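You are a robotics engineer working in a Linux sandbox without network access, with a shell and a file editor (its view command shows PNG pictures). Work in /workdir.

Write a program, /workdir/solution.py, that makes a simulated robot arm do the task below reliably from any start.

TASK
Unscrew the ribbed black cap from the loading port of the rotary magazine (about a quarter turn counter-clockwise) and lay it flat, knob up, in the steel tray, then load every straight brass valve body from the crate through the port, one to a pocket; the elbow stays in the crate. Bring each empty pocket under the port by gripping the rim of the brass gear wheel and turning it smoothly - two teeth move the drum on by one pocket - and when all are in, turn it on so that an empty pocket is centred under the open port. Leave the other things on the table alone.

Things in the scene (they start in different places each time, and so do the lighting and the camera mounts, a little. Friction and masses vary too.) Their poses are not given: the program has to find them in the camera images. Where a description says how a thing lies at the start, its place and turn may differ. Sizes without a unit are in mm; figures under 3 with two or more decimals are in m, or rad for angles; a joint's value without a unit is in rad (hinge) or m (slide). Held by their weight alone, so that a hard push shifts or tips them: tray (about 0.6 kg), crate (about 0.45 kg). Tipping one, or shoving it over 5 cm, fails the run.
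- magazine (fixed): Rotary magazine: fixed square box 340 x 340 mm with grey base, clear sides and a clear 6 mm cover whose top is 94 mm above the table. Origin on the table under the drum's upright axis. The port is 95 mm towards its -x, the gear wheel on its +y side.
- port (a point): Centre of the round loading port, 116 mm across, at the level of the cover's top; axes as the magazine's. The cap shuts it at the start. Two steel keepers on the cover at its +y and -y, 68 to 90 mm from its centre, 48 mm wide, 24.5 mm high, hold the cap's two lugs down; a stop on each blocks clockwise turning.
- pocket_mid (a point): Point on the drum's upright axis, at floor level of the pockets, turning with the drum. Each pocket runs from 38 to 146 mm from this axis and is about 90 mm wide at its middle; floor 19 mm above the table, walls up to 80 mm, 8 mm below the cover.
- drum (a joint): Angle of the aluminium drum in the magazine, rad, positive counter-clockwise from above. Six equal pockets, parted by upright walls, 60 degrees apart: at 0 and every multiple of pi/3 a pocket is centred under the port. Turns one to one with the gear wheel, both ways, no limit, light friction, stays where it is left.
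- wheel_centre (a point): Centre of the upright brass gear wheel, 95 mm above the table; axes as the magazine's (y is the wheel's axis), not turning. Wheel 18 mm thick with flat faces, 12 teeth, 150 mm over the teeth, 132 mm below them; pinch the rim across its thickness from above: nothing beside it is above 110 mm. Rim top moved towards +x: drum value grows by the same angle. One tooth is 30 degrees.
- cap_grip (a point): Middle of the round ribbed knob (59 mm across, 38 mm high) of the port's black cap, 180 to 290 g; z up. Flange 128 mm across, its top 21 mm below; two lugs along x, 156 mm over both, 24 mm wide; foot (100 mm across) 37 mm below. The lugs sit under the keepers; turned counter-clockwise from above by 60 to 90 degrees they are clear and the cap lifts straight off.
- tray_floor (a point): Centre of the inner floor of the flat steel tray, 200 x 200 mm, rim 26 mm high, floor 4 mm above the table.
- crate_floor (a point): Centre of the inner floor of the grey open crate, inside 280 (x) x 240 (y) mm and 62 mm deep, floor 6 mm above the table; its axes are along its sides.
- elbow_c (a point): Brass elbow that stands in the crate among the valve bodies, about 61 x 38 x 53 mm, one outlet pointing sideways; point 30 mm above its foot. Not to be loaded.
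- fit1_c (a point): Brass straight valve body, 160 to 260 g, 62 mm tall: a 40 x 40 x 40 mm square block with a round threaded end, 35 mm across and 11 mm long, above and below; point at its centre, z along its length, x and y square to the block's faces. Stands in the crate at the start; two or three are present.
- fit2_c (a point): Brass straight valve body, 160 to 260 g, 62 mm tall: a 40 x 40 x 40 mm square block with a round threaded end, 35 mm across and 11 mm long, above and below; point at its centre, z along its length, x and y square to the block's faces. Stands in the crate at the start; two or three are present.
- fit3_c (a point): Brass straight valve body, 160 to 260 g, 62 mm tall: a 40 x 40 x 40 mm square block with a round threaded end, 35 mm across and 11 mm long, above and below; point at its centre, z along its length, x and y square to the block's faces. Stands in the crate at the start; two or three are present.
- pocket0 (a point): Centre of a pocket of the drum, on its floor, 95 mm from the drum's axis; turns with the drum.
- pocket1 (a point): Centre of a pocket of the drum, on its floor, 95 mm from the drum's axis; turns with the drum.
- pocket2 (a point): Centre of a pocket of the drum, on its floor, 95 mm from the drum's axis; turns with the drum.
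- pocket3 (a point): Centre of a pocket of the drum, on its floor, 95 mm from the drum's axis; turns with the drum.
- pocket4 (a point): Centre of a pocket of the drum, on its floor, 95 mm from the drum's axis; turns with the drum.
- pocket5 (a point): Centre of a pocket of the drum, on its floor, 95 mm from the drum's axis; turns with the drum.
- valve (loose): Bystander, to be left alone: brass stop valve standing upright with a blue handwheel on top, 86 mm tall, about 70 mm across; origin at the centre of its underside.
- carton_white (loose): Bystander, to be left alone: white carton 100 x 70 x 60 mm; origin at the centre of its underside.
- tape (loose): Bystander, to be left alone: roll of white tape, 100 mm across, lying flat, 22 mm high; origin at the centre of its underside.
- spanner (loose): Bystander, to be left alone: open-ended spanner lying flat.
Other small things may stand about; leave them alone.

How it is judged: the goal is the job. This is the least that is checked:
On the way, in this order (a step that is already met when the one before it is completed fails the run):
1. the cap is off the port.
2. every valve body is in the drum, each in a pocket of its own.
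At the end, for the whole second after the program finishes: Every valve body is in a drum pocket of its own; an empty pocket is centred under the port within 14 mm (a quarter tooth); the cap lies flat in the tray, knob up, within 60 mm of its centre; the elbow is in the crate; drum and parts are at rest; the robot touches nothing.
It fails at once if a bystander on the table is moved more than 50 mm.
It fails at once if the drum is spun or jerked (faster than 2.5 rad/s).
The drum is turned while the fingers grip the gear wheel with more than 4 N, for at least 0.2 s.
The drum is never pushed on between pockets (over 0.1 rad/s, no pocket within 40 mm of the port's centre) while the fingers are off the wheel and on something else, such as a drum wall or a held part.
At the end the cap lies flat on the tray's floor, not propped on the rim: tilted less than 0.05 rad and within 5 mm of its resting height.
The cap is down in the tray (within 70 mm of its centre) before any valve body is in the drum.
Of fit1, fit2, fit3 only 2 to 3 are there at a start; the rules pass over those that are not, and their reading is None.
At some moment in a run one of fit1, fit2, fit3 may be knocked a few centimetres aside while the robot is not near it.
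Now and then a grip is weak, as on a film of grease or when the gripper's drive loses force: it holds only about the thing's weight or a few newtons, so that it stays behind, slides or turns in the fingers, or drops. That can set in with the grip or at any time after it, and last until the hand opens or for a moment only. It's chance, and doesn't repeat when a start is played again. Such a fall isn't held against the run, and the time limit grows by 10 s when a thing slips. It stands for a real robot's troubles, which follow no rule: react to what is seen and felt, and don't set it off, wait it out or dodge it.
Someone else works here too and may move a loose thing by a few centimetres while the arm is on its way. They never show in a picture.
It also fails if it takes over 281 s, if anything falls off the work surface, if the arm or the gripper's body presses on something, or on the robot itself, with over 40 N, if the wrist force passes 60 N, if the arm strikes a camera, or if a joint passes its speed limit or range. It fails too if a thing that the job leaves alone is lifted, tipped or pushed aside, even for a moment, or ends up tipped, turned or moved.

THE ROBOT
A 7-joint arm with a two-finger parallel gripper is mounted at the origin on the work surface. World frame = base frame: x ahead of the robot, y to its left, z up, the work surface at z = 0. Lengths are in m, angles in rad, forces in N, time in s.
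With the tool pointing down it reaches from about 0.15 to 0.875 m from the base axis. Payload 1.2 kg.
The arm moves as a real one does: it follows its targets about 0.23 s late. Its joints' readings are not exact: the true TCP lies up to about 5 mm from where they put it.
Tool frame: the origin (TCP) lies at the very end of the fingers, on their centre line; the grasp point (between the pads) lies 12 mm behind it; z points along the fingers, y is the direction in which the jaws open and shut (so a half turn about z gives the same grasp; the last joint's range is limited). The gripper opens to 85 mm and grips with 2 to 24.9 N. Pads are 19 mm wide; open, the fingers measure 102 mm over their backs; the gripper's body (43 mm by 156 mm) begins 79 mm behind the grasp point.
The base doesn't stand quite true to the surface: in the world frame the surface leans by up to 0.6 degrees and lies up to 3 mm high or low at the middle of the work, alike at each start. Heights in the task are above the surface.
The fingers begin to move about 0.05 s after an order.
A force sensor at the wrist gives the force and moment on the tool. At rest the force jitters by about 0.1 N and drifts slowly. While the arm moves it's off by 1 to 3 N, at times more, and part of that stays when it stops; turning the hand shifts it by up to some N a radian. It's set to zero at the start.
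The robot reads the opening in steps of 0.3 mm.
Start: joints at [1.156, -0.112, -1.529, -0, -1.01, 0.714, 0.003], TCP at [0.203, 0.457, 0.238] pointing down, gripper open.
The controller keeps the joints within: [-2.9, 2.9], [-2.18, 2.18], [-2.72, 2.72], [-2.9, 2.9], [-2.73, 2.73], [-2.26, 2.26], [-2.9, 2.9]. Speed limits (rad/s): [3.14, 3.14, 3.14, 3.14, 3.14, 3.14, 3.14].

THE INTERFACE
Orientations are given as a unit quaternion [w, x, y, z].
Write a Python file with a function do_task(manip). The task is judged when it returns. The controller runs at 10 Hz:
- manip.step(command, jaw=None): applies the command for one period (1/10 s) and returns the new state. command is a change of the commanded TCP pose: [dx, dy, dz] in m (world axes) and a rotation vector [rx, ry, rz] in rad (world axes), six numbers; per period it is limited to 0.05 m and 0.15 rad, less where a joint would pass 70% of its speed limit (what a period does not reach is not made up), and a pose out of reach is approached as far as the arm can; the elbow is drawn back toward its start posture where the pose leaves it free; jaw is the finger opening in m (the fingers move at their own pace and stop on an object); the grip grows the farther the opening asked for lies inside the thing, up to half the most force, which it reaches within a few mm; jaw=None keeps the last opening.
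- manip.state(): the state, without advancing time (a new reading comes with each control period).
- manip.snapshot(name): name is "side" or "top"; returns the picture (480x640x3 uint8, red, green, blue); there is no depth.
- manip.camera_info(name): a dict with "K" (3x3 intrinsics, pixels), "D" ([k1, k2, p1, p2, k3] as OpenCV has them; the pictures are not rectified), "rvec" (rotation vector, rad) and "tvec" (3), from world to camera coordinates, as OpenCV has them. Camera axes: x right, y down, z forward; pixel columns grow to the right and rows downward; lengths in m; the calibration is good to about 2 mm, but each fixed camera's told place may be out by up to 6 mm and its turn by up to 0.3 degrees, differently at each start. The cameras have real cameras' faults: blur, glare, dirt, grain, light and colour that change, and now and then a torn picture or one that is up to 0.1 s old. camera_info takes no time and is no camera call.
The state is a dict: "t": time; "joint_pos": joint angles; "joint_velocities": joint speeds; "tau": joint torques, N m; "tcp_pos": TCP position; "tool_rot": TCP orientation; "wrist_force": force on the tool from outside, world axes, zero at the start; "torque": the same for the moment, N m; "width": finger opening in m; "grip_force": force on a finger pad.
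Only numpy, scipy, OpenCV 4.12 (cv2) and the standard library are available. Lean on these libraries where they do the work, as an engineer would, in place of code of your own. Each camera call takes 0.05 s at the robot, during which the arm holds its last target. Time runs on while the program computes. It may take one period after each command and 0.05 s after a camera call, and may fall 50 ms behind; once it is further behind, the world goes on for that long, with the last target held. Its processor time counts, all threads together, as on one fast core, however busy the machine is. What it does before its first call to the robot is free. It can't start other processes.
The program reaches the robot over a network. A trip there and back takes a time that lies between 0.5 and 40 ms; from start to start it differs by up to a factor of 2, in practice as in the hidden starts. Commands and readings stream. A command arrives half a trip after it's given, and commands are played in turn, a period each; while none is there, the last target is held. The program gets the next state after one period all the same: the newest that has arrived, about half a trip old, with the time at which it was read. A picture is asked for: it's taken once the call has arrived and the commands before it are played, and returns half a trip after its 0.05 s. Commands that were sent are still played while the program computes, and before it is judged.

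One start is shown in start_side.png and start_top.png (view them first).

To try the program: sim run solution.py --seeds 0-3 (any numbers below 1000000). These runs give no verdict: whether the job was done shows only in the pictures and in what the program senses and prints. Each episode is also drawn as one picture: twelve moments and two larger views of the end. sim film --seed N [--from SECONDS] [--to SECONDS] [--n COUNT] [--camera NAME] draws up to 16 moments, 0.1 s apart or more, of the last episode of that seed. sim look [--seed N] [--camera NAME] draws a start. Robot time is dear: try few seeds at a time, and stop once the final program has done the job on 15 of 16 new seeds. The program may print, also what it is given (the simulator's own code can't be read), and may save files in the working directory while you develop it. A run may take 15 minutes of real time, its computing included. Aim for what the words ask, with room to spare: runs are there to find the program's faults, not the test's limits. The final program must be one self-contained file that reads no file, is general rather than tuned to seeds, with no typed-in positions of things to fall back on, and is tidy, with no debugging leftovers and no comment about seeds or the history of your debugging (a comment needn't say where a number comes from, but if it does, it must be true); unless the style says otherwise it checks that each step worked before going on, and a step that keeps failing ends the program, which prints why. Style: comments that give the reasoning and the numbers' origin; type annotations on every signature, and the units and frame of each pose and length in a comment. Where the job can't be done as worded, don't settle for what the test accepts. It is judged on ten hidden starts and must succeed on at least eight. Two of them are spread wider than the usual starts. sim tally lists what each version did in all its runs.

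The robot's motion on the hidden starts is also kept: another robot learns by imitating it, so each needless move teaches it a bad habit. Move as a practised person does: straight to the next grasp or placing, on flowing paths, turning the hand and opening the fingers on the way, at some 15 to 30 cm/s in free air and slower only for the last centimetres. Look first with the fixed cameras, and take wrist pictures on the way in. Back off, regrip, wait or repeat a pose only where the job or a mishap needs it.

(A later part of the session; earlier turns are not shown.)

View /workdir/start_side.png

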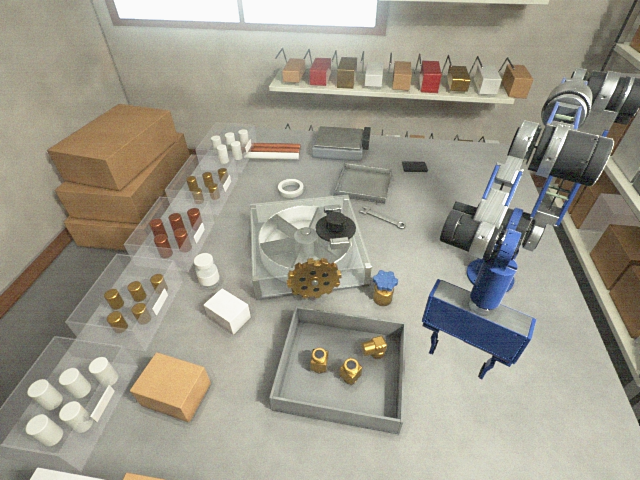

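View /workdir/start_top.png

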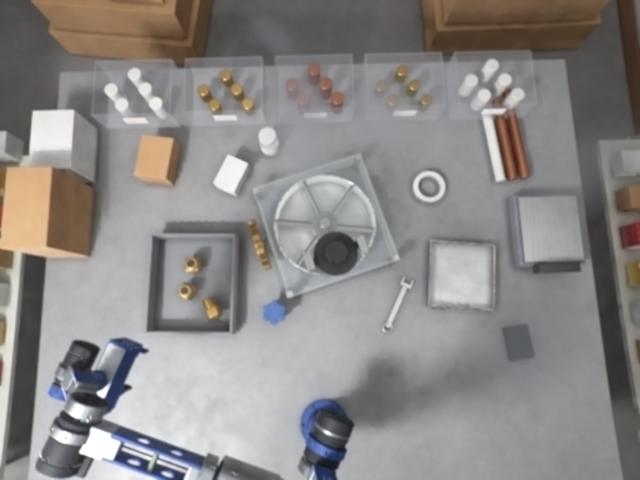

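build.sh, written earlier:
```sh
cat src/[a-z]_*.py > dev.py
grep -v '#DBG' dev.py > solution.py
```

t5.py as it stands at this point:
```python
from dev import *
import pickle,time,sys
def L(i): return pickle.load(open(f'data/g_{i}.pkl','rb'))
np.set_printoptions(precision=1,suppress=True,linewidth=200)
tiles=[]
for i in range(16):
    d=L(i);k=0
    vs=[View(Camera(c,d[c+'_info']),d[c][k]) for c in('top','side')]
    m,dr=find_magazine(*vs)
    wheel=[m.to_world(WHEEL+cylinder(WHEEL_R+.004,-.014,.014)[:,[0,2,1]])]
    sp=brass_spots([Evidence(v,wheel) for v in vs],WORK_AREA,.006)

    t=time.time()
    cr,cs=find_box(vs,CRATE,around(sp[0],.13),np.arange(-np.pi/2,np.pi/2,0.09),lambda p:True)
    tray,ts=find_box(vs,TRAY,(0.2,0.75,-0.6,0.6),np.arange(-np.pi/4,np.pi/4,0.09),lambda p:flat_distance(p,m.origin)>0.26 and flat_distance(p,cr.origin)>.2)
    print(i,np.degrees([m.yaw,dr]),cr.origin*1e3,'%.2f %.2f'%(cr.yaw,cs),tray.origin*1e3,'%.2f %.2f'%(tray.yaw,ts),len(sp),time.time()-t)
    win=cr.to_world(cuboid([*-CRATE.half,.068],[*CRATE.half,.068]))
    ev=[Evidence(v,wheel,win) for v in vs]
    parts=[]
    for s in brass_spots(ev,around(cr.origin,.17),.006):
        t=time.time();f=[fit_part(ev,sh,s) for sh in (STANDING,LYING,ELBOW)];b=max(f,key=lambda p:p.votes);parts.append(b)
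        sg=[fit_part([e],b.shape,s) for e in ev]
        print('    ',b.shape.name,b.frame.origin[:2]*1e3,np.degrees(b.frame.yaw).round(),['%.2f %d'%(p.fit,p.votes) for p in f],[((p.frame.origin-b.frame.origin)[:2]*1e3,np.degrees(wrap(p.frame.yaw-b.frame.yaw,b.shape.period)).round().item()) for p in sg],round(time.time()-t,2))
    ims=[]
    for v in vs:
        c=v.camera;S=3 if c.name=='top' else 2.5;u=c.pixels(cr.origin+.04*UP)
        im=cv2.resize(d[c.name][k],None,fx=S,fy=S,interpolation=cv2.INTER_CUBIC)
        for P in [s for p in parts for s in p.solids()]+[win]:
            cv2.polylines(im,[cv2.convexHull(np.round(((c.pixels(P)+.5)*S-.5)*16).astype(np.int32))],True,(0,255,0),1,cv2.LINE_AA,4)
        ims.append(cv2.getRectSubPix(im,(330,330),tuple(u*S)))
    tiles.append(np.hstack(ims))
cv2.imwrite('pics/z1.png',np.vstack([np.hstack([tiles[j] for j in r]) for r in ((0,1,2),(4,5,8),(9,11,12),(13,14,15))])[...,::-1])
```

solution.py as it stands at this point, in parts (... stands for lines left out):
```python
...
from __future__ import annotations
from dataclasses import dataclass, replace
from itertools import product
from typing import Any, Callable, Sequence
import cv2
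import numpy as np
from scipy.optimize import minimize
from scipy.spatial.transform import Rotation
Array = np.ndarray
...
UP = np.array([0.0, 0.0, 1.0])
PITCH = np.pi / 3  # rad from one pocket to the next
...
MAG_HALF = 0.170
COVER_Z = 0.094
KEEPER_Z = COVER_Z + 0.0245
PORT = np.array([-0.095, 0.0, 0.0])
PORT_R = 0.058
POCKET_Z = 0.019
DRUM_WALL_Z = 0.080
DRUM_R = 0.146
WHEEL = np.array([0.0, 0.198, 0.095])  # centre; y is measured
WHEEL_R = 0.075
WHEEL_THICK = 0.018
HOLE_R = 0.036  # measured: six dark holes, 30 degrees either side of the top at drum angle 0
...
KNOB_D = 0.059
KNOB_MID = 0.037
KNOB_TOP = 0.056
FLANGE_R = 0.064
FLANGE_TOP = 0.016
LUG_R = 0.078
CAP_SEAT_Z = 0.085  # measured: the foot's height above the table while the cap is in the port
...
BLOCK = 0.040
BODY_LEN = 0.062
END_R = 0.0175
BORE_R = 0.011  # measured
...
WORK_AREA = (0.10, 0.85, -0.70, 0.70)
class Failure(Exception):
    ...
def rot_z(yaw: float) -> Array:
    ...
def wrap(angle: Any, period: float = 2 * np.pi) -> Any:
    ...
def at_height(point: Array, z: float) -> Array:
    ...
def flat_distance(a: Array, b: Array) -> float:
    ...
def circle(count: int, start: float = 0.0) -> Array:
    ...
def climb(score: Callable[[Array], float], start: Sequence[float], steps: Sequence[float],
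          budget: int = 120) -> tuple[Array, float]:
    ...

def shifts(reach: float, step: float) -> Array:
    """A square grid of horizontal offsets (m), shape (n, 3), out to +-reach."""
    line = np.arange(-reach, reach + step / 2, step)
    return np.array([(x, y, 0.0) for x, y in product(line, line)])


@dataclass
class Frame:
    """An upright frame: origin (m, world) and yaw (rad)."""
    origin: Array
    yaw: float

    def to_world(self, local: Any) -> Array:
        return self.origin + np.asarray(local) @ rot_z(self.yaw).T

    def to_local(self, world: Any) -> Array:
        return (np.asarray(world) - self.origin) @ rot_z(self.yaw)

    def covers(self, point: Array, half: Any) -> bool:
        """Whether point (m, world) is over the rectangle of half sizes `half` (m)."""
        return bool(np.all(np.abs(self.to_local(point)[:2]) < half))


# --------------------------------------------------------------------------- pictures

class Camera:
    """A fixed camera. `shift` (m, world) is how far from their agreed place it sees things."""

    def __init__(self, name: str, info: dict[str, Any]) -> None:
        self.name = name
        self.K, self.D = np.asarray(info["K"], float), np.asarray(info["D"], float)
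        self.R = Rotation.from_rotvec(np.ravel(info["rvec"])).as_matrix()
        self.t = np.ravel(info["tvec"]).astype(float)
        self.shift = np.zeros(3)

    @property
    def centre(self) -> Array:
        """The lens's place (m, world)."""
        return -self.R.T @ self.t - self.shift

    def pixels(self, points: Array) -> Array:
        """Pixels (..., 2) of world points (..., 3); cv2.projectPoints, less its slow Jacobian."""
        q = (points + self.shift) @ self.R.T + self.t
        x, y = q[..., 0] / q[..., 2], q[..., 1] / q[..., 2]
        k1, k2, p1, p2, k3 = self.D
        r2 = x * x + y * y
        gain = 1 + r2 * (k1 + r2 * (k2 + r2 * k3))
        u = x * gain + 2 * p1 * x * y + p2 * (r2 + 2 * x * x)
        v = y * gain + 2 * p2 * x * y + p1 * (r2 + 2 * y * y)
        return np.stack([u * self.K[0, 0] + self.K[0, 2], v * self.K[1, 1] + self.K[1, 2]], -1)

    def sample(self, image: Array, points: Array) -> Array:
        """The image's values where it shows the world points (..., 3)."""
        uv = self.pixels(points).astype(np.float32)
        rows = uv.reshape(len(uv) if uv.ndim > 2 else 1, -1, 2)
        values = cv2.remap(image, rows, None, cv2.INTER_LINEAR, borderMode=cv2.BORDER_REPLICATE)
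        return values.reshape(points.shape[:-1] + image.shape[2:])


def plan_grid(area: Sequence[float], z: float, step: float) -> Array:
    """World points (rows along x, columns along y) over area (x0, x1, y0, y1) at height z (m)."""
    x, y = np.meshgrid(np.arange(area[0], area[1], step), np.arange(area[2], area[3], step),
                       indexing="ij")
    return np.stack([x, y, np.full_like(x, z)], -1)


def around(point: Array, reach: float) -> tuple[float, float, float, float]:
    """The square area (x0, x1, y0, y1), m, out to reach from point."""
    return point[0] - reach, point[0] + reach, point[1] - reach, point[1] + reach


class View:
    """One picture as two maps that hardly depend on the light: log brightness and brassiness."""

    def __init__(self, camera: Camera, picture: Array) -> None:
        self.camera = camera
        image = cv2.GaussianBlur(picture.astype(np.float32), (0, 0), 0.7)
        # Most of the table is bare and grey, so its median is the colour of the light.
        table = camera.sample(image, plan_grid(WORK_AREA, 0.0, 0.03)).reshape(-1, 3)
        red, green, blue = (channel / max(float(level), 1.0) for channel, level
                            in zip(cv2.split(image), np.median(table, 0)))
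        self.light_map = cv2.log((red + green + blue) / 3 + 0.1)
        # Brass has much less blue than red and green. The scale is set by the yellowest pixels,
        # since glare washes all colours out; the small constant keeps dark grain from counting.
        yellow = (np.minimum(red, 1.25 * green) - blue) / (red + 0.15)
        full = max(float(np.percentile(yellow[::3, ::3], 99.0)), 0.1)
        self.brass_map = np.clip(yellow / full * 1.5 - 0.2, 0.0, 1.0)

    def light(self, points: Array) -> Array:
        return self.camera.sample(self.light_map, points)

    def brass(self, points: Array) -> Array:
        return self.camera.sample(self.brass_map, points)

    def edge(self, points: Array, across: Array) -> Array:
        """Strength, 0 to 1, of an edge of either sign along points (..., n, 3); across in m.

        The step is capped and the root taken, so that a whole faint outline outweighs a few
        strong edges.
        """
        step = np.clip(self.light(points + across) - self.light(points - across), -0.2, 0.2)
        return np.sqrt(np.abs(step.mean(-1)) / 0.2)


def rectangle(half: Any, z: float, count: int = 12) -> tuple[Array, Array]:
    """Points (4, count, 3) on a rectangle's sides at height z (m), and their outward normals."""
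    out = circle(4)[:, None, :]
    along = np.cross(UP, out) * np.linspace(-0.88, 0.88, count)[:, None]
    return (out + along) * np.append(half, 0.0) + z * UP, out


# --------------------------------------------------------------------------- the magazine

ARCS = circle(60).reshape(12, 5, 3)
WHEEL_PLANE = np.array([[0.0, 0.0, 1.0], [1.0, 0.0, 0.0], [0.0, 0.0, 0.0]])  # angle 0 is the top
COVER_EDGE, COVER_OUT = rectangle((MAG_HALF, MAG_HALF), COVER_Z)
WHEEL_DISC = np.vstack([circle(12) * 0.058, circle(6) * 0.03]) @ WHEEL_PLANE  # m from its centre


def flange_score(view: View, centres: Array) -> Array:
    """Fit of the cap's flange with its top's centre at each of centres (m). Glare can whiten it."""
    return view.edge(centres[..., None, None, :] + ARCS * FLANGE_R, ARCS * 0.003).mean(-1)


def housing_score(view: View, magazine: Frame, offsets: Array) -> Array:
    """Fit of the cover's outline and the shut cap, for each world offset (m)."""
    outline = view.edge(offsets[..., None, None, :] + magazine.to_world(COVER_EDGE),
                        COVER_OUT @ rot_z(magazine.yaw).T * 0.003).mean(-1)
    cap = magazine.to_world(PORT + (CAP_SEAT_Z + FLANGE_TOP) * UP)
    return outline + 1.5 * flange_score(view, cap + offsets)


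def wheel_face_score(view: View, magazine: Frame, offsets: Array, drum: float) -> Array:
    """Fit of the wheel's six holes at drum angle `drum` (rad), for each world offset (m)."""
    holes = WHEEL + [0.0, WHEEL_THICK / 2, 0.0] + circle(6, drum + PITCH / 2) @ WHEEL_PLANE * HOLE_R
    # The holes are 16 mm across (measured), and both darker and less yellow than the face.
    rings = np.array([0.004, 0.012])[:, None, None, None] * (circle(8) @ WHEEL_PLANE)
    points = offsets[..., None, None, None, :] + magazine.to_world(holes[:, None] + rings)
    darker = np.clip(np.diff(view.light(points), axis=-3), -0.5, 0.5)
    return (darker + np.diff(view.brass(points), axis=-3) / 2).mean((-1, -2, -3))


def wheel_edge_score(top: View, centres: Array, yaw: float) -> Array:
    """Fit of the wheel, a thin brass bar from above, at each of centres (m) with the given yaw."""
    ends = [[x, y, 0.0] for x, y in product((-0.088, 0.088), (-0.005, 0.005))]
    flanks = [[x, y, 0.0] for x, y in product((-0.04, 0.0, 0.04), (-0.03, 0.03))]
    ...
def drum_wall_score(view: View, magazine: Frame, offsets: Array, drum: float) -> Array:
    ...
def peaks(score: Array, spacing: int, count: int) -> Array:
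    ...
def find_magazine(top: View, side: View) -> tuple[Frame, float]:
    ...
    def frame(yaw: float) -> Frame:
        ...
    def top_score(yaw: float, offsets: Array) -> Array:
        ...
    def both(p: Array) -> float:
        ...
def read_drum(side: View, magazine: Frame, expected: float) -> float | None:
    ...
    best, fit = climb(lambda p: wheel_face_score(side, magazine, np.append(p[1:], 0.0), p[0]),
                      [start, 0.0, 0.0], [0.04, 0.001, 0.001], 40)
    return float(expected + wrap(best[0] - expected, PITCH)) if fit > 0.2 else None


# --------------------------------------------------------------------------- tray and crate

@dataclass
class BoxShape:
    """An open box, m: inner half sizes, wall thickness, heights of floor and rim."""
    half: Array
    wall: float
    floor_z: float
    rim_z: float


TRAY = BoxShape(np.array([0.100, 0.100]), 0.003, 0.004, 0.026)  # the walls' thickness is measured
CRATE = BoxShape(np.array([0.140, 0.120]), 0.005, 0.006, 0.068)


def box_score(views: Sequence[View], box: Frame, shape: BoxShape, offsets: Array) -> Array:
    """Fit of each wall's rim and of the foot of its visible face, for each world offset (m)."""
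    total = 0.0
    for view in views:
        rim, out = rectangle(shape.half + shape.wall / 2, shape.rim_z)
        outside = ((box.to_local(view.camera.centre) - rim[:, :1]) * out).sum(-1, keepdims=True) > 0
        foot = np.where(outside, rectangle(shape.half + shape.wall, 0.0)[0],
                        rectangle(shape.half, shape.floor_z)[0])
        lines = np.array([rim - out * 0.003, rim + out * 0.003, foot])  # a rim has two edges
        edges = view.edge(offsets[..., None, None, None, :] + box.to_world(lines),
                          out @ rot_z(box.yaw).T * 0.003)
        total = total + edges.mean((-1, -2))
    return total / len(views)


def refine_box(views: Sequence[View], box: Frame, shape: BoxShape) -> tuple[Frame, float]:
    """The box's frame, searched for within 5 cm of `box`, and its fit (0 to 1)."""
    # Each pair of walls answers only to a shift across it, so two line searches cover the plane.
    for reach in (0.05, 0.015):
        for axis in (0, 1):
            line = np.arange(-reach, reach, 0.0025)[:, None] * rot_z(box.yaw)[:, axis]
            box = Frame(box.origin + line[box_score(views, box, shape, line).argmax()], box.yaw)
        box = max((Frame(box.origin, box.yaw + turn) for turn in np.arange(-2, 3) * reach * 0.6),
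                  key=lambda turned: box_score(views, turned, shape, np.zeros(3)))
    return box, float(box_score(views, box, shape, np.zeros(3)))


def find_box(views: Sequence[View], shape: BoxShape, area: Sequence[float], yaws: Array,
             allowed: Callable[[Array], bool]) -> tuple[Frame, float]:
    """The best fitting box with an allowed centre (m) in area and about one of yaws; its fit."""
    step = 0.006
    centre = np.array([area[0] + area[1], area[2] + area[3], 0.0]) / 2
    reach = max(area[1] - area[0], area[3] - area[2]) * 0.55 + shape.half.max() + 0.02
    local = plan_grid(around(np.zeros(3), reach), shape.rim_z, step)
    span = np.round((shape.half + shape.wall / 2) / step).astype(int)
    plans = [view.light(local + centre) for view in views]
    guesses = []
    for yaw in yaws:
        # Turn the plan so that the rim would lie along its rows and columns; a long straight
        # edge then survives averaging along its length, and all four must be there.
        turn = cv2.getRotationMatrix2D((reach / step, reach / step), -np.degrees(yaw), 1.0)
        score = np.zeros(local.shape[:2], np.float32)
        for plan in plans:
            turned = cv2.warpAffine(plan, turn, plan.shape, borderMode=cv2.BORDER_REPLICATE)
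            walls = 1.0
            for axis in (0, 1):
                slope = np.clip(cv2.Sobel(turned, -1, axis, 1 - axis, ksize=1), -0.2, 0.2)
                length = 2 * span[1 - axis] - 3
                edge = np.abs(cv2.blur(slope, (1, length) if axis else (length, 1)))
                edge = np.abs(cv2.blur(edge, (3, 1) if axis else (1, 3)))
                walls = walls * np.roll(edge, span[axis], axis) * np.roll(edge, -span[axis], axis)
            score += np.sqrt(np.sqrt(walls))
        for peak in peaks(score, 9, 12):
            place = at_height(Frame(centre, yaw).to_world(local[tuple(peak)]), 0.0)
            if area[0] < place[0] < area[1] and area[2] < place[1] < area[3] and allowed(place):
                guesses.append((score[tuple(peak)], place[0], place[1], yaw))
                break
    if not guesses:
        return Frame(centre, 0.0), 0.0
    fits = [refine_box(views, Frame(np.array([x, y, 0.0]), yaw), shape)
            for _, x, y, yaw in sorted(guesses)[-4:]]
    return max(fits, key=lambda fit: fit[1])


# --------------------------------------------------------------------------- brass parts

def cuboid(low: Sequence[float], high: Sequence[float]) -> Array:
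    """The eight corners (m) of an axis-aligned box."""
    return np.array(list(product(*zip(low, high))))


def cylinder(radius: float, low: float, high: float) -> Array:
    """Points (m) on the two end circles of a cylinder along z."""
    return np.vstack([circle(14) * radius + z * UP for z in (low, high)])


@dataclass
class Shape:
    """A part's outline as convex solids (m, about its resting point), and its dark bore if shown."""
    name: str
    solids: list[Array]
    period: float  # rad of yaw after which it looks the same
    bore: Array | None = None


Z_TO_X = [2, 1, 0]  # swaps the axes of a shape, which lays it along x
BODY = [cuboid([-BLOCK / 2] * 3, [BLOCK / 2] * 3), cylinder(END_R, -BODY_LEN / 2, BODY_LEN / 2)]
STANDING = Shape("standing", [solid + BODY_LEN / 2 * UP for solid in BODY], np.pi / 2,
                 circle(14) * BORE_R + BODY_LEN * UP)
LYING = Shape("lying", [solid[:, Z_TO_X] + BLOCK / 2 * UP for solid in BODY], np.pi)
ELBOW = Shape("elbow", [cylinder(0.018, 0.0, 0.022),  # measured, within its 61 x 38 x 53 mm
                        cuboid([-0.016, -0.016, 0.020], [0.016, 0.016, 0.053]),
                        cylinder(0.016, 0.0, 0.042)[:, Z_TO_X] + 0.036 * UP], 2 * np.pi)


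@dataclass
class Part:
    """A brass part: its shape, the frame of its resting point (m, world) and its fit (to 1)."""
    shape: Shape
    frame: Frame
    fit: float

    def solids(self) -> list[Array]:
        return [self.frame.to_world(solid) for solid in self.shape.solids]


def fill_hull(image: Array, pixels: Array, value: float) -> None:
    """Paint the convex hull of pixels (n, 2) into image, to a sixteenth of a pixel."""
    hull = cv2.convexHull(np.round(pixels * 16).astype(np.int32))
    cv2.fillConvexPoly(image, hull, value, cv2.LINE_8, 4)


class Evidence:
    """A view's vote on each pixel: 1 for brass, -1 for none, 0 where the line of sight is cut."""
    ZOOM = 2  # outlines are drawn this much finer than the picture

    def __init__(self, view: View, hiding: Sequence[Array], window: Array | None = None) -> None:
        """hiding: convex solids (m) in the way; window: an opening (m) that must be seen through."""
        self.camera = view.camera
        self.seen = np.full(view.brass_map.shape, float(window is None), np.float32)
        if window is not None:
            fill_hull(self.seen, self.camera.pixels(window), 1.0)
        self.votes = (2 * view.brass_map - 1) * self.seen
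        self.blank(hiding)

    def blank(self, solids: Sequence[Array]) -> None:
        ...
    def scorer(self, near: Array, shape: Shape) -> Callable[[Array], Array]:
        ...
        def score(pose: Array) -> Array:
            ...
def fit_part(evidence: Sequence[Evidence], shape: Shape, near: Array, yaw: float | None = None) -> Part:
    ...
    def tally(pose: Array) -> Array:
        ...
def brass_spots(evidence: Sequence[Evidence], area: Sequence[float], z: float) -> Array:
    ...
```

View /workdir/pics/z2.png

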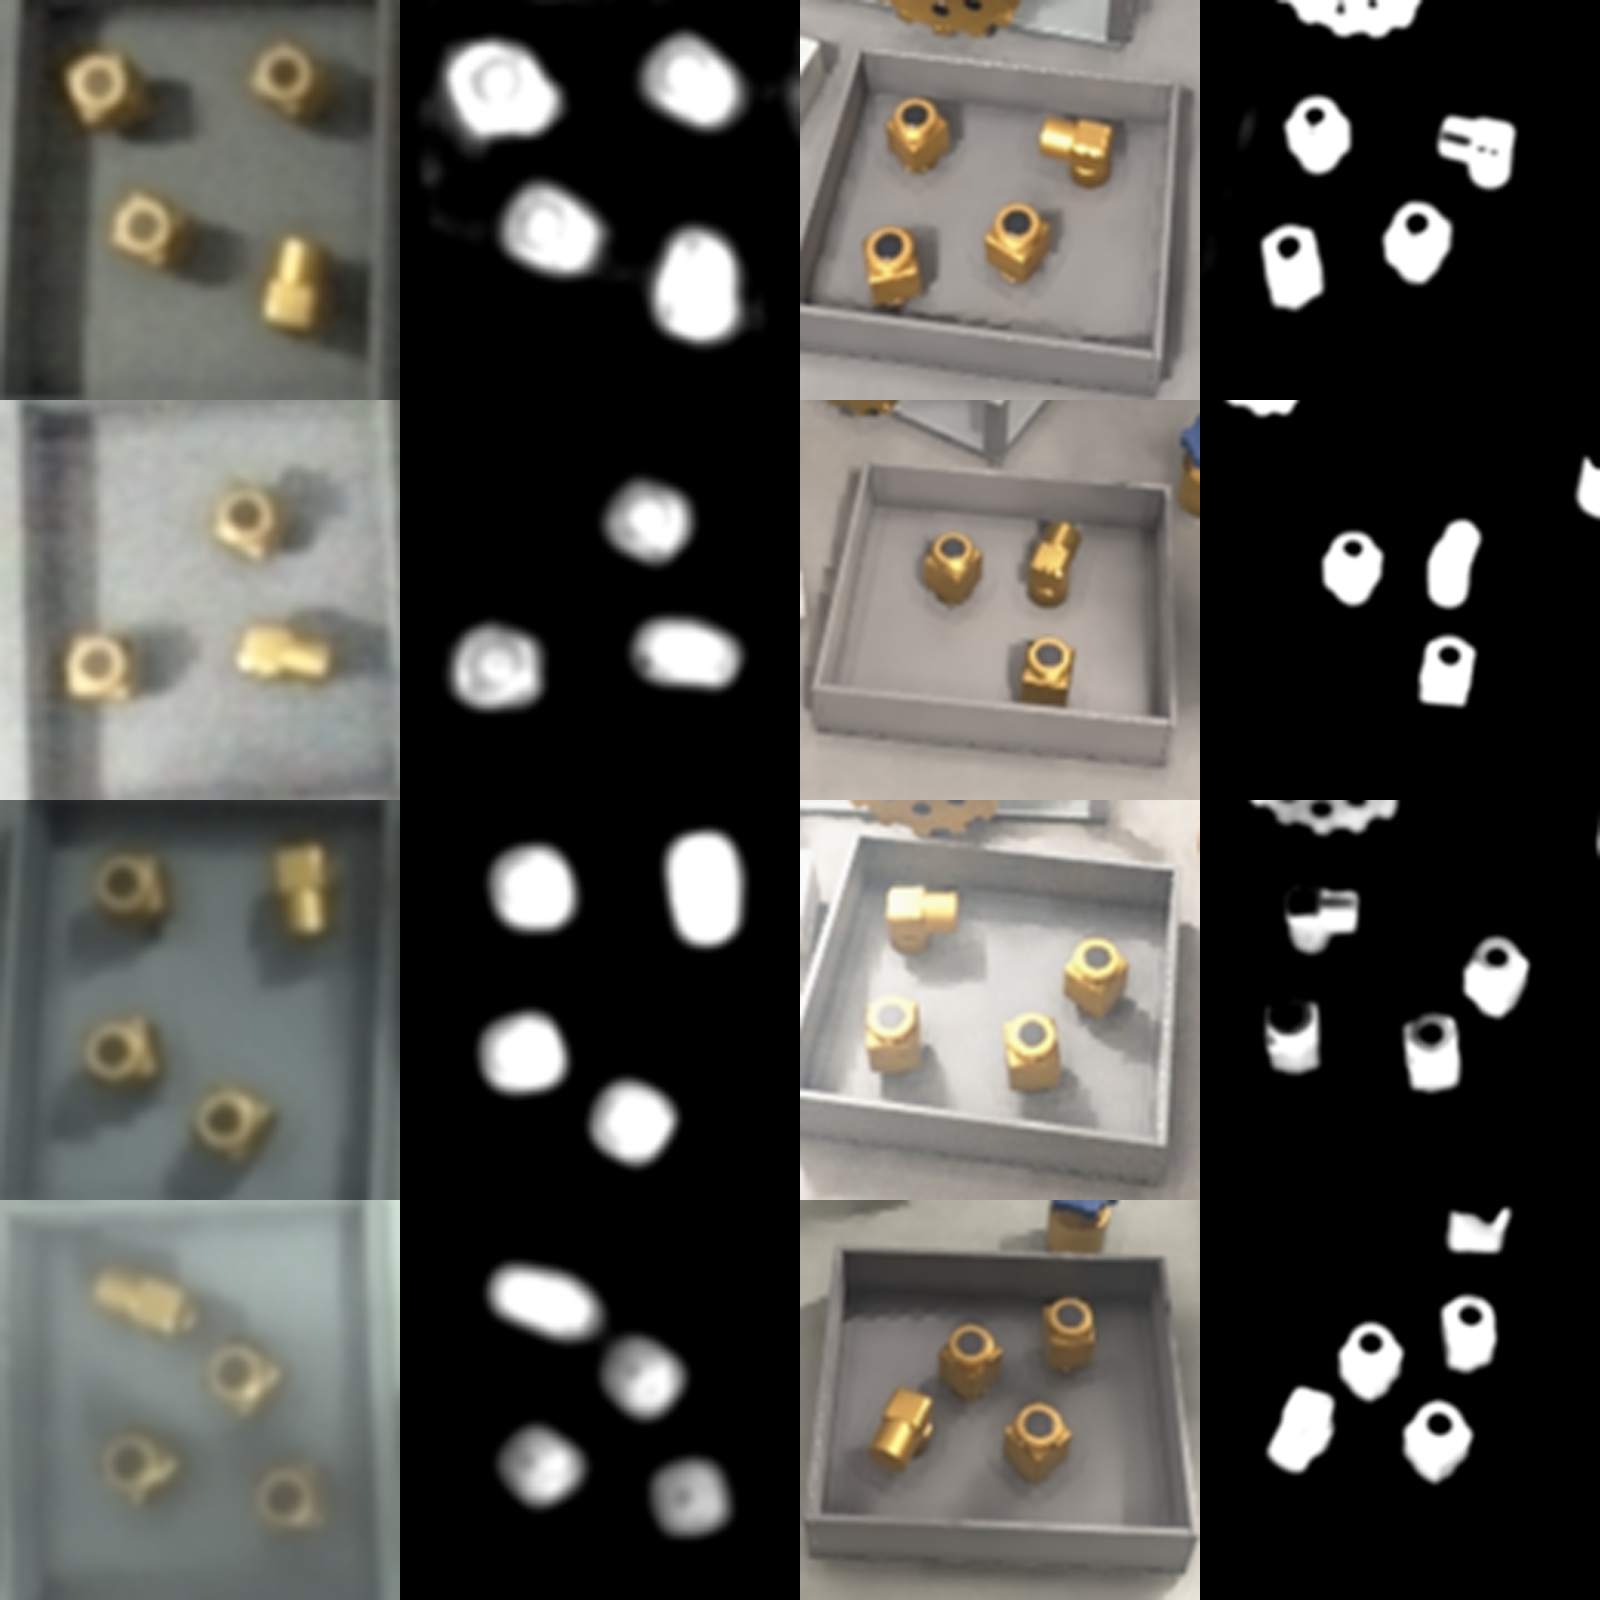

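```bash
cd /workdir; python3 - <<'E'
p='src/b_vision.py';s=open(p).read()
a=s.index("        # Brass has much less");b=s.index("    def light(self")
s=s[:a]+'''        # Brass has much less blue than red and green (the constant keeps dark grain from counting).
        # Glare washes colour out unevenly, so each pixel is held against its yellowest neighbour,
        # though never against less than the picture's own noise and colourfulness allow.
        yellow = (np.minimum(red, 1.25 * green) - blue) / (red + 0.15)
        low, middle, high = np.percentile(yellow[::4, ::4], (10.0, 40.0, 99.0))
        least = max(0.35 * high, min(6 * (middle - low), 0.7 * high), 0.05)
        full = np.maximum(cv2.dilate(yellow, np.ones((5, 5))), np.float32(least))
        self.brass_map = np.clip(yellow / full * 1.6 - 0.3, 0.0, 1.0)

'''+s[b:]
a=s.index("@dataclass\nclass Shape")
s=s[:a]+'''@dataclass
class Shape:
    """A part's outline as convex solids (m, about its resting point)."""
    solids: list[Array]
    period: float  # rad of yaw after which it looks the same


Z_TO_X = [2, 1, 0]  # swaps the axes of a solid, which lays it along x
BODY = [cuboid([-BLOCK / 2] * 3, [BLOCK / 2] * 3), cylinder(END_R, -BODY_LEN / 2, BODY_LEN / 2)]
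STANDING = Shape([solid + BODY_LEN / 2 * UP for solid in BODY], np.pi / 2)
LYING = Shape([solid[:, Z_TO_X] + BLOCK / 2 * UP for solid in BODY], np.pi)
ELBOW = Shape([cylinder(0.018, 0.0, 0.022),  # measured, within its 61 x 38 x 53 mm
               cuboid([-0.016, -0.016, 0.020], [0.016, 0.016, 0.053]),
               cylinder(0.016, 0.0, 0.042)[:, Z_TO_X] + 0.036 * UP], 2 * np.pi)


@dataclass(eq=False)
class Part:
    """A brass part: its shape, the frame of its resting point (m, world), the pixels for it."""
    shape: Shape
    frame: Frame
    votes: float

    def solids(self) -> list[Array]:
        return [self.frame.to_world(solid) for solid in self.shape.solids]


def fill_hull(image: Array, pixels: Array, value: float) -> None:
    """Paint the convex hull of pixels (n, 2) into image, to a sixteenth of a pixel."""
    cv2.fillConvexPoly(image, cv2.convexHull((pixels * 16).astype(np.int32)), value, cv2.LINE_8, 4)


class Evidence:
    """A view's vote on each pixel: 1 for brass, -1 for none, 0 where the line of sight is cut."""
    ZOOM = 2  # outlines are drawn this much finer than the picture

    def __init__(self, view: View, hiding: Sequence[Array], window: Array | None = None) -> None:
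        """hiding: convex solids (m) in the way; window: an opening (m) that must be seen through."""
        self.view, self.camera = view, view.camera
        self.weight = 0.3 if view.camera.name == "top" else 1.0  # its colours are smeared
        self.seen = np.full(view.brass_map.shape, float(window is None), np.float32)
        if window is not None:
            fill_hull(self.seen, self.camera.pixels(window), 1.0)
        self.brass = cv2.morphologyEx(view.brass_map, cv2.MORPH_CLOSE, np.ones((3, 3))) * self.seen
        self.blank(hiding)

    def blank(self, solids: Sequence[Array]) -> None:
        """Take no more votes from the pixels that solids (m, world) cover."""
        for solid, image in product(solids, (self.seen, self.brass)):
            fill_hull(image, self.camera.pixels(solid), 0.0)

    def sees(self, point: Array) -> bool:
        """Whether a part's width round point (m, world) is in sight."""
        return bool(self.camera.sample(self.seen, point + circle(8) * 0.012).mean() > 0.7)

    def bore(self, near: Array) -> tuple[Array, float]:
        """Foot (m) of the standing body near `near` whose bore shows best; the contrast, to 1."""
        step, ring = 0.002, circle(8) * (BORE_R + END_R) / 2
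        grid = plan_grid(around(near, 0.035), near[2] + BODY_LEN, step)
        light = self.view.light(grid)
        middle = cv2.GaussianBlur(light, (0, 0), 2.0)
        # The end face must be brighter than the bore all round, which no mere shadow is.
        steps = np.sort([np.clip(np.roll(light, np.round(d[:2] / step).astype(int), (0, 1)) - middle,
                                 -0.3, 0.6) for d in ring], 0)
        contrast = cv2.GaussianBlur((steps[:3].mean(0) + steps.mean(0)) / 1.2, (0, 0), 1.0)[8:-8, 8:-8]
        best = np.unravel_index(contrast.argmax(), contrast.shape)
        return at_height(grid[8:-8, 8:-8][best], near[2]), float(contrast[best])

    def scorer(self, near: Array, shape: Shape) -> Callable[[Array], float]:
        """A function giving the votes for a part close to `near` (m) at an (x, y, yaw) from there."""
        anchor, half = near + 0.03 * UP, 28
        middle = tuple(self.camera.pixels(anchor))
        # Over a few cm the projection is as good as linear, which makes each trial cheap.
        slope = (self.camera.pixels(anchor + np.eye(3) * 0.02)
                 - self.camera.pixels(anchor - np.eye(3) * 0.02)) / 0.04 * self.ZOOM
        brass, seen = (cv2.getRectSubPix(image, (2 * half + 1,) * 2, middle)
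                       for image in (self.brass, self.seen))
        votes = cv2.resize(2 * brass - seen, None, fx=self.ZOOM, fy=self.ZOOM)
        votes *= self.weight / self.ZOOM ** 2

        def score(pose: Array) -> float:
            turn = rot_z(pose[2]).T @ slope
            origin = at_height(pose, -0.03) @ slope + (len(votes) - 1) / 2
            mask = np.zeros_like(votes)
            for solid in shape.solids:
                fill_hull(mask, solid @ turn + origin, 1.0)
            return float(np.vdot(mask, votes))

        return score


def fit_outline(evidence: Sequence[Evidence], shape: Shape, nears: Sequence[Array]) -> Part:
    """The best pose of shape; nears (m) is where each view shows the middle of its footprint."""
    scorers = [e.scorer(near, shape) for e, near in zip(evidence, nears)]

    def votes(pose: Array) -> float:
        return sum(score(pose) for score in scorers)

    middle = at_height(np.vstack(shape.solids).mean(0), 0.0)
    turns = np.linspace(0, shape.period, 12, endpoint=False)
    starts = [np.append((-rot_z(turn) @ middle)[:2], turn) for turn in turns]
    best, fit = climb(votes, max(starts, key=votes), [0.002, 0.002, 0.12], 40)
    return Part(shape, Frame(np.mean(nears, 0) + at_height(best, 0.0), float(best[2])), fit)


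def identify(evidence: Sequence[Evidence], spot: Array) -> Part | None:
    """The part that rests at spot (m): a standing body if a bore faces up, else by its outline."""
    evidence = [e for e in evidence if e.sees(spot + 0.045 * UP)]
    if not evidence:
        return None
    feet, contrasts = zip(*(e.bore(spot) for e in evidence))
    identify.c = contrasts  #DBG
    if np.mean(contrasts) > 0.2:
        clearest = feet[int(np.argmax(contrasts))]
        return fit_outline(evidence, STANDING,
                           [foot if flat_distance(foot, clearest) < 0.012 else clearest for foot in feet])
    return max((fit_outline(evidence, shape, [spot] * len(evidence)) for shape in (LYING, ELBOW)),
               key=lambda part: part.votes)


def brass_spots(evidence: Sequence[Evidence], area: Sequence[float], z: float) -> Array:
    """Places (n, 3), m, at height z where the views agree on a part-sized piece of brass."""
    grid = plan_grid(area, z + 0.03, 0.004)
    total, least = np.zeros(grid.shape[:2], np.float32), np.ones(grid.shape[:2], np.float32)
    for e in evidence:
        brass, seen = e.camera.sample(e.brass, grid), e.camera.sample(e.seen, grid)
        if e.camera.name == "top":  # a carton's colour is much the same, but it is far wider
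            brass = cv2.morphologyEx(brass, cv2.MORPH_TOPHAT, np.ones((15, 15)))
        total += cv2.GaussianBlur(brass, (0, 0), 3)
        least = np.minimum(least, cv2.GaussianBlur(brass + 1 - seen, (0, 0), 3))
    return grid[tuple(peaks((total - 0.4) * (least > 0.25), 9, 8).T)] - 0.03 * UP


'''
open(p,'w').write(s)
s=open('t5.py').read()
a=s.index("        t=time.time();f=[");b=s.index("    ims=[]")
s=s[:a]+'''        t=time.time();b=identify(ev,s);dt=time.time()-t;parts.append(b);c=identify.c
        sg=[identify([e],s) for e in ev]
        print('    ',nm(b),b.frame.origin[:2]*1e3,np.degrees(b.frame.yaw).round(),round(b.votes),'%.2f %.2f'%c,[(nm(p),(p.frame.origin-b.frame.origin)[:2]*1e3,np.degrees(wrap(p.frame.yaw-b.frame.yaw,b.shape.period)).round().item()) for p in sg],round(dt,3))
'''+s[b:]
s=s.replace("tiles=[]","tiles=[]\nnm=lambda p:'S' if p.shape is STANDING else 'L' if p.shape is LYING else 'E'")
open('t5.py','w').write(s)
E
sh build.sh;  python3 t5.py | sed 's/array//g'
```

```text
0 [ 6.4 15.2] [481.7 363.4   0. ] -0.01 0.77 [ 474.  -428.7    0. ] 0.08 0.59 8 0.5763070583343506
     E [422.2 339.8] -5.0 411 0.16 0.14 [('E', ([-0.2, -1.2]), -7.0), ('E', ([-0.6, -0.1]), 1.0)] 0.038
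     S [548.2 295.9] 23.0 265 0.38 0.36 [('S', ([2.2, 2.1]), 4.0), ('S', ([-0.1,  0.3]), -2.0)] 0.017
     S [534.4 416.3] 43.0 284 0.40 0.35 [('S', ([0.5, 0.4]), 6.0), ('S', ([-0. ,  0.1]), 3.0)] 0.017
     S [430.9 417.5] 8.0 269 0.36 0.38 [('S', ([0.7, 2.4]), 10.0), ('S', ([-0.6,  1.1]), 1.0)] 0.017
1 [-3.6 23.9] [450.4 432.6   0. ] -0.06 0.80 [ 414.5 -370.     0. ] 0.17 0.68 8 0.5673456192016602
     E [408.9 481.6] 157.0 585 0.10 0.18 [('L', ([-8.9, 12.2]), -21.0), ('E', ([0.1, 0.4]), 2.0)] 0.033
     S [515.7 378.2] 6.0 326 0.49 0.57 [('S', ([0.6, 6.4]), 2.0), ('S', ([-0.9, -0.7]), 0.0)] 0.017
     S [371.7 391.5] 3.0 333 0.40 0.47 [('S', ([-0.2,  5.7]), 14.0), ('S', ([-1. , -0.3]), 0.0)] 0.017
     S [506.6 463.9] 45.0 360 0.54 0.60 [('S', ([0.1, 6.6]), -8.0), ('S', ([-1. , -0.1]), -1.0)] 0.017
2 [-4.1 27.3] [528.2 342.4   0. ] 0.01 0.82 [ 423.9 -361.4    0. ] -0.01 0.72 7 0.5531001091003418
     S [612.  282.7] 52.0 344 0.66 0.86 [('S', ([0.9, 3.3]), 11.0), ('S', ([ 1. , -0.9]), 0.0)] 0.02
     S [508.5 370.9] 70.0 350 0.37 0.86 [('S', ([-0.9,  4.5]), -38.0), ('S', ([-0.1, -1.4]), 1.0)] 0.015
     E [460.8 275.3] -8.0 378 0.06 0.29 [('L', ([13.9,  2.3]), 2.0), ('S', ([6.7, 0.8]), 62.0)] 0.023
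     S [603.5 408.3] 24.0 350 0.33 0.88 [('S', ([0.3, 8.3]), -13.0), ('S', ([ 0.1, -2. ]), -0.0)] 0.016
3 [ 25.2 -25.5] [403.1 328.    0. ] 0.08 0.80 [ 562.1 -450.5    0. ] 0.08 0.73 5 0.5191364288330078
     S [416.3 277.5] 23.0 319 0.52 0.55 [('S', ([2.2, 3.1]), 7.0), ('S', ([-0.6,  0.6]), -3.0)] 0.018
     S [378.5 386.5] 19.0 397 0.14 0.30 [('L', ([ 5. , -3.5]), 19.0), ('S', ([-0.9,  0.1]), -4.0)] 0.014
     S [500.3 268.2] -0.0 343 0.43 0.36 [('S', ([2.7, 4.3]), 4.0), ('S', ([-0.4,  0.6]), -2.0)] 0.018
4 [  6.8 -16.6] [602.3 280.    0. ] -0.01 0.66 [ 571.6 -442.8    0. ] -0.01 0.71 6 0.5314524173736572
     S [573.2 219.2] 1.0 334 0.51 0.59 [('S', ([2.5, 2.7]), -7.0), ('S', ([-2.3,  0.3]), 2.0)] 0.019
     S [512.7 290.5] 20.0 327 0.56 0.65 [('S', ([1.6, 1.3]), 3.0), ('S', ([-1.9, -0.1]), 0.0)] 0.017
     E [580.3 315.9] 97.0 386 0.14 0.21 [('L', ([ 4.8, 12.1]), -7.0), ('S', ([-1.6,  8.2]), 10.0)] 0.034
5 [-29.4  24.6] [483.9 389.7   0. ] 0.06 0.68 [ 408.9 -389.9    0. ] -0.05 0.69 6 0.6365740299224854
     E [522.5 353.1] 341.0 451 0.11 0.13 [('L', ([10.8, -1.7]), 175.0), ('E', ([-0. , -0.3]), 1.0)] 0.039
     S [409.1 330.5] 53.0 300 0.45 0.50 [('S', ([-0.3,  4.5]), -3.0), ('S', ([ 0.4, -0. ]), 6.0)] 0.017
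     S [551.9 451.3] 18.0 297 0.47 0.70 [('S', ([0.9, 6.6]), -11.0), ('S', ([ 0.2, -0. ]), -1.0)] 0.019
6 [ 12.1 -28.5] [413.5 412.9   0. ] 0.04 0.71 [ 500.8 -413.7    0. ] -0.19 0.56 6 0.5745208263397217
     E [501.2 462.5] 215.0 523 0.08 0.20 [('L', ([-8.1, -6.6]), -175.0), ('E', ([-0.8,  0.1]), -1.0)] 0.033
     S [431.6 390.9] 56.0 309 0.62 0.49 [('S', ([-1.3,  0.6]), -8.0), ('S', ([0.9, 2.6]), 3.0)] 0.016
     S [397.  474.7] 50.0 332 0.64 0.55 [('S', ([-1.2, -0.3]), -4.0), ('S', ([-0.,  3.]), -0.0)] 0.016
7 [ 7.  21.7] [421.1 370.2   0. ] 0.01 0.82 [ 515.7 -454.3    0. ] 0.13 0.69 4 0.5889294147491455
     E [454.8 405.8] 85.0 458 0.11 0.10 [('L', ([ 1.1, 15.1]), -5.0), ('E', ([-0.1,  0.1]), -0.0)] 0.028
     S [345.2 308.4] 33.0 348 0.64 0.64 [('S', ([-1.3,  1.8]), 4.0), ('S', ([ 1.2, -0.1]), -4.0)] 0.017
     S [457.  327.4] 36.0 330 0.58 0.62 [('S', ([-0.6,  1.6]), -0.0), ('S', ([0.9, 0.1]), -0.0)] 0.018
     S [376.6 401. ] 68.0 324 0.61 0.62 [('S', ([1.3, 2.4]), -25.0), ('S', ([ 1.2, -0.5]), -0.0)] 0.018
Traceback (most recent call last):
  File "/workdir/t5.py", line 24, in <module>
    print('    ',nm(b),b.frame.origin[:2]*1e3,np.degrees(b.frame.yaw).round(),round(b.votes),'%.2f %.2f'%c,[(nm(p),(p.frame.origin-b.frame.origin)[:2]*1e3,np.degrees(wrap(p.frame.yaw-b.frame.yaw,b.shape.period)).round().item()) for p in sg],round(dt,3))
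                                                                                             ~~~~~~~~~~~^~
TypeError: not enough arguments for format string
```

```bash
cd /workdir; cat > t7.py <<'E'
from dev import *
import pickle
def L(i): return pickle.load(open(f'data/g_{i}.pkl','rb'))
rows=[]
for i in range(16):
    d=L(i);vs=[View(Camera(c,d[c+'_info']),d[c][0]) for c in('top','side')]
    m,dr=find_magazine(*vs)
    tray,ts=find_box(vs,TRAY,(0.2,0.75,-0.6,0.),np.arange(-np.pi/4,np.pi/4,0.09),lambda p:flat_distance(p,m.origin)>0.26)
    g=tray.to_world(plan_grid((-.14,.14,-.14,.14),.026,.00125))
    r=[]
    for v in vs:
        im=v.camera.sample(d[v.camera.name][0],g).copy()
        for a in(31,193):
            for b in (31,112,193): cv2.circle(im,(a,b),1,(0,255,0),-1);cv2.circle(im,(b,a),1,(0,255,0),-1)
        r.append(im)
    rows.append(np.hstack(r))
cv2.imwrite('pics/z2.png',np.vstack([np.hstack(rows[i:i+4]) for i in range(0,16,4)])[...,::-1])
E
python3 t7.py
```

View /workdir/pics/z2.png

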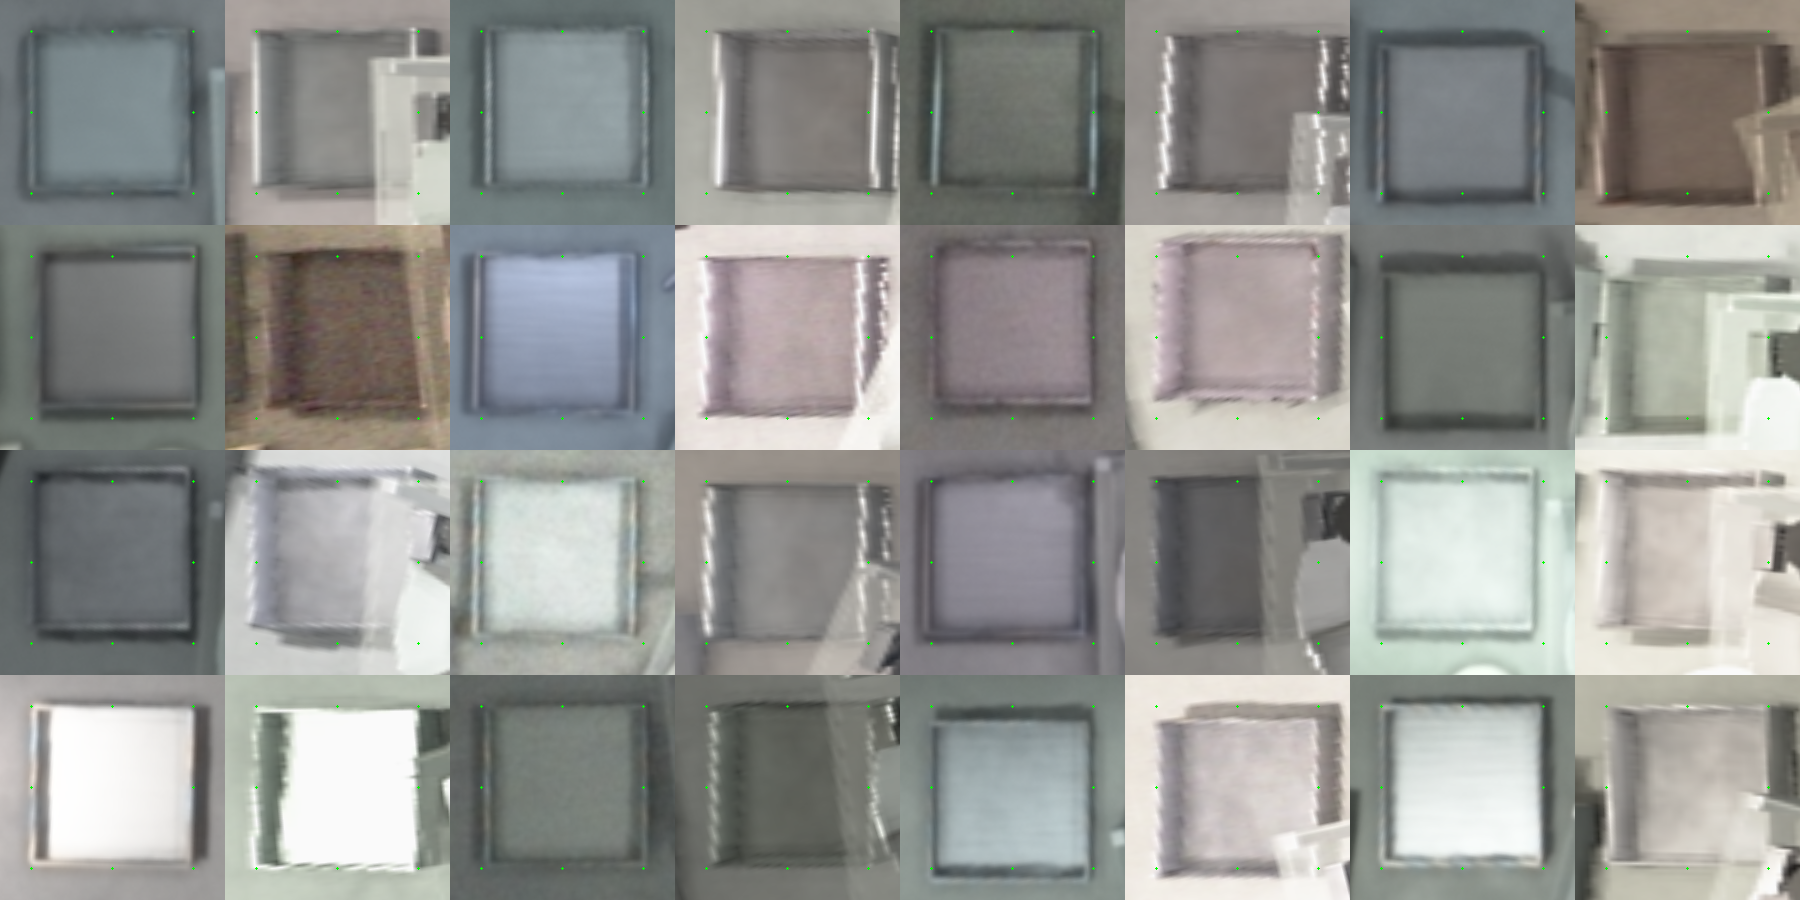

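```bash
cd /workdir; python3 - <<'E'
p='src/b_vision.py';s=open(p).read()
s=s.replace("TRAY = BoxShape(np.array([0.100, 0.100]), 0.003,","TRAY = BoxShape(np.array([0.097, 0.097]), 0.003,")
a=s.index("        lines = np.array([rim - out");b=s.index("def refine_box")
s=s[:a]+'''        lines = offsets[..., None, None, None, :] + box.to_world(np.array([rim, foot]))
        across = out @ rot_z(box.yaw).T
        total = total + view.edge(lines, across * 0.003).mean((-1, -2)) / 2
        # Lit from above, the rim is a bright line; shadows give edges, but no such line.
        inner, on, outer = (view.light(lines[..., 0, :, :, :] + across * d) for d in (-0.006, 0.0, 0.006))
        ridge = np.clip(on - (inner + outer) / 2, -0.15, 0.15).mean(-1) / 0.15
        total = total + np.sqrt(np.maximum(ridge, 0.0)).mean(-1) / 2
    return total / len(views)


'''+s[b:]
open(p,'w').write(s)
E
sh build.sh; python3 t7.py
cat > t8.py <<'E'
from dev import *
import pickle
def L(i): return pickle.load(open(f'data/g_{i}.pkl','rb'))
np.set_printoptions(precision=2,suppress=True,linewidth=200)
rows=[]
for i in range(16):
    d=L(i);vs=[View(Camera(c,d[c+'_info']),d[c][1]) for c in('top','side')]
    m,dr=find_magazine(*vs)
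    wheel=[m.to_world(WHEEL+cylinder(WHEEL_R+.004,-.014,.014)[:,[0,2,1]])]
    sp=brass_spots([Evidence(v,wheel) for v in vs],WORK_AREA,.006)
    cr,cs=find_box(vs,CRATE,around(sp[0],.13),np.arange(-np.pi/2,np.pi/2,0.09),lambda p:True)
    print(i,sp[0],cr.origin*1e3,cr.yaw,cs)
    win=cr.to_world(cuboid([*-CRATE.half,.068],[*CRATE.half,.068]))
    ev=[Evidence(v,wheel,win) for v in vs]
    for s in brass_spots(ev,around(cr.origin,.17),.006):
        r=[i]
        for e in ev:
            f,c=e.bore(s);t=f+BODY_LEN*UP
            ring=t+circle(12)*.0142;cen=t+circle(6)*.005
            r+=[c,np.sort(e.view.light(ring))[1]-e.view.light(cen).mean(),e.view.brass(ring).mean()-e.view.brass(cen).mean(),e.view.light(cen).std()]
        v=[fit_outline(ev,sh,[s,s]).votes for sh in(STANDING,LYING,ELBOW)]
        r+=[v[0]/max(v[1:]),v[1]/v[2],max(v)];rows.append(r)
rows=np.array(rows);print(rows[np.argsort(rows[:,1]+rows[:,5])])
E
python3 t8.py
```

View /workdir/pics/z2.png

```text
0 [0.43 0.34 0.01] [481.74 363.57   0.  ] -0.0107963267948952 0.8054971694946289
1 [0.4  0.48 0.01] [430.46 433.38   0.  ] -0.0617963267948952 0.7974458336830139
2 [0.47 0.27 0.01] [532.57 343.26   0.  ] 0.019203673205104882 0.8799282312393188
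Traceback (most recent call last):
  File "/workdir/t8.py", line 22, in <module>
    r+=[v[0]/max(v[1:]),v[1]/v[2],max(v)];rows.append(r)
        ~~~~^~~~~~~~~~~
ZeroDivisionError: float division by zero
```

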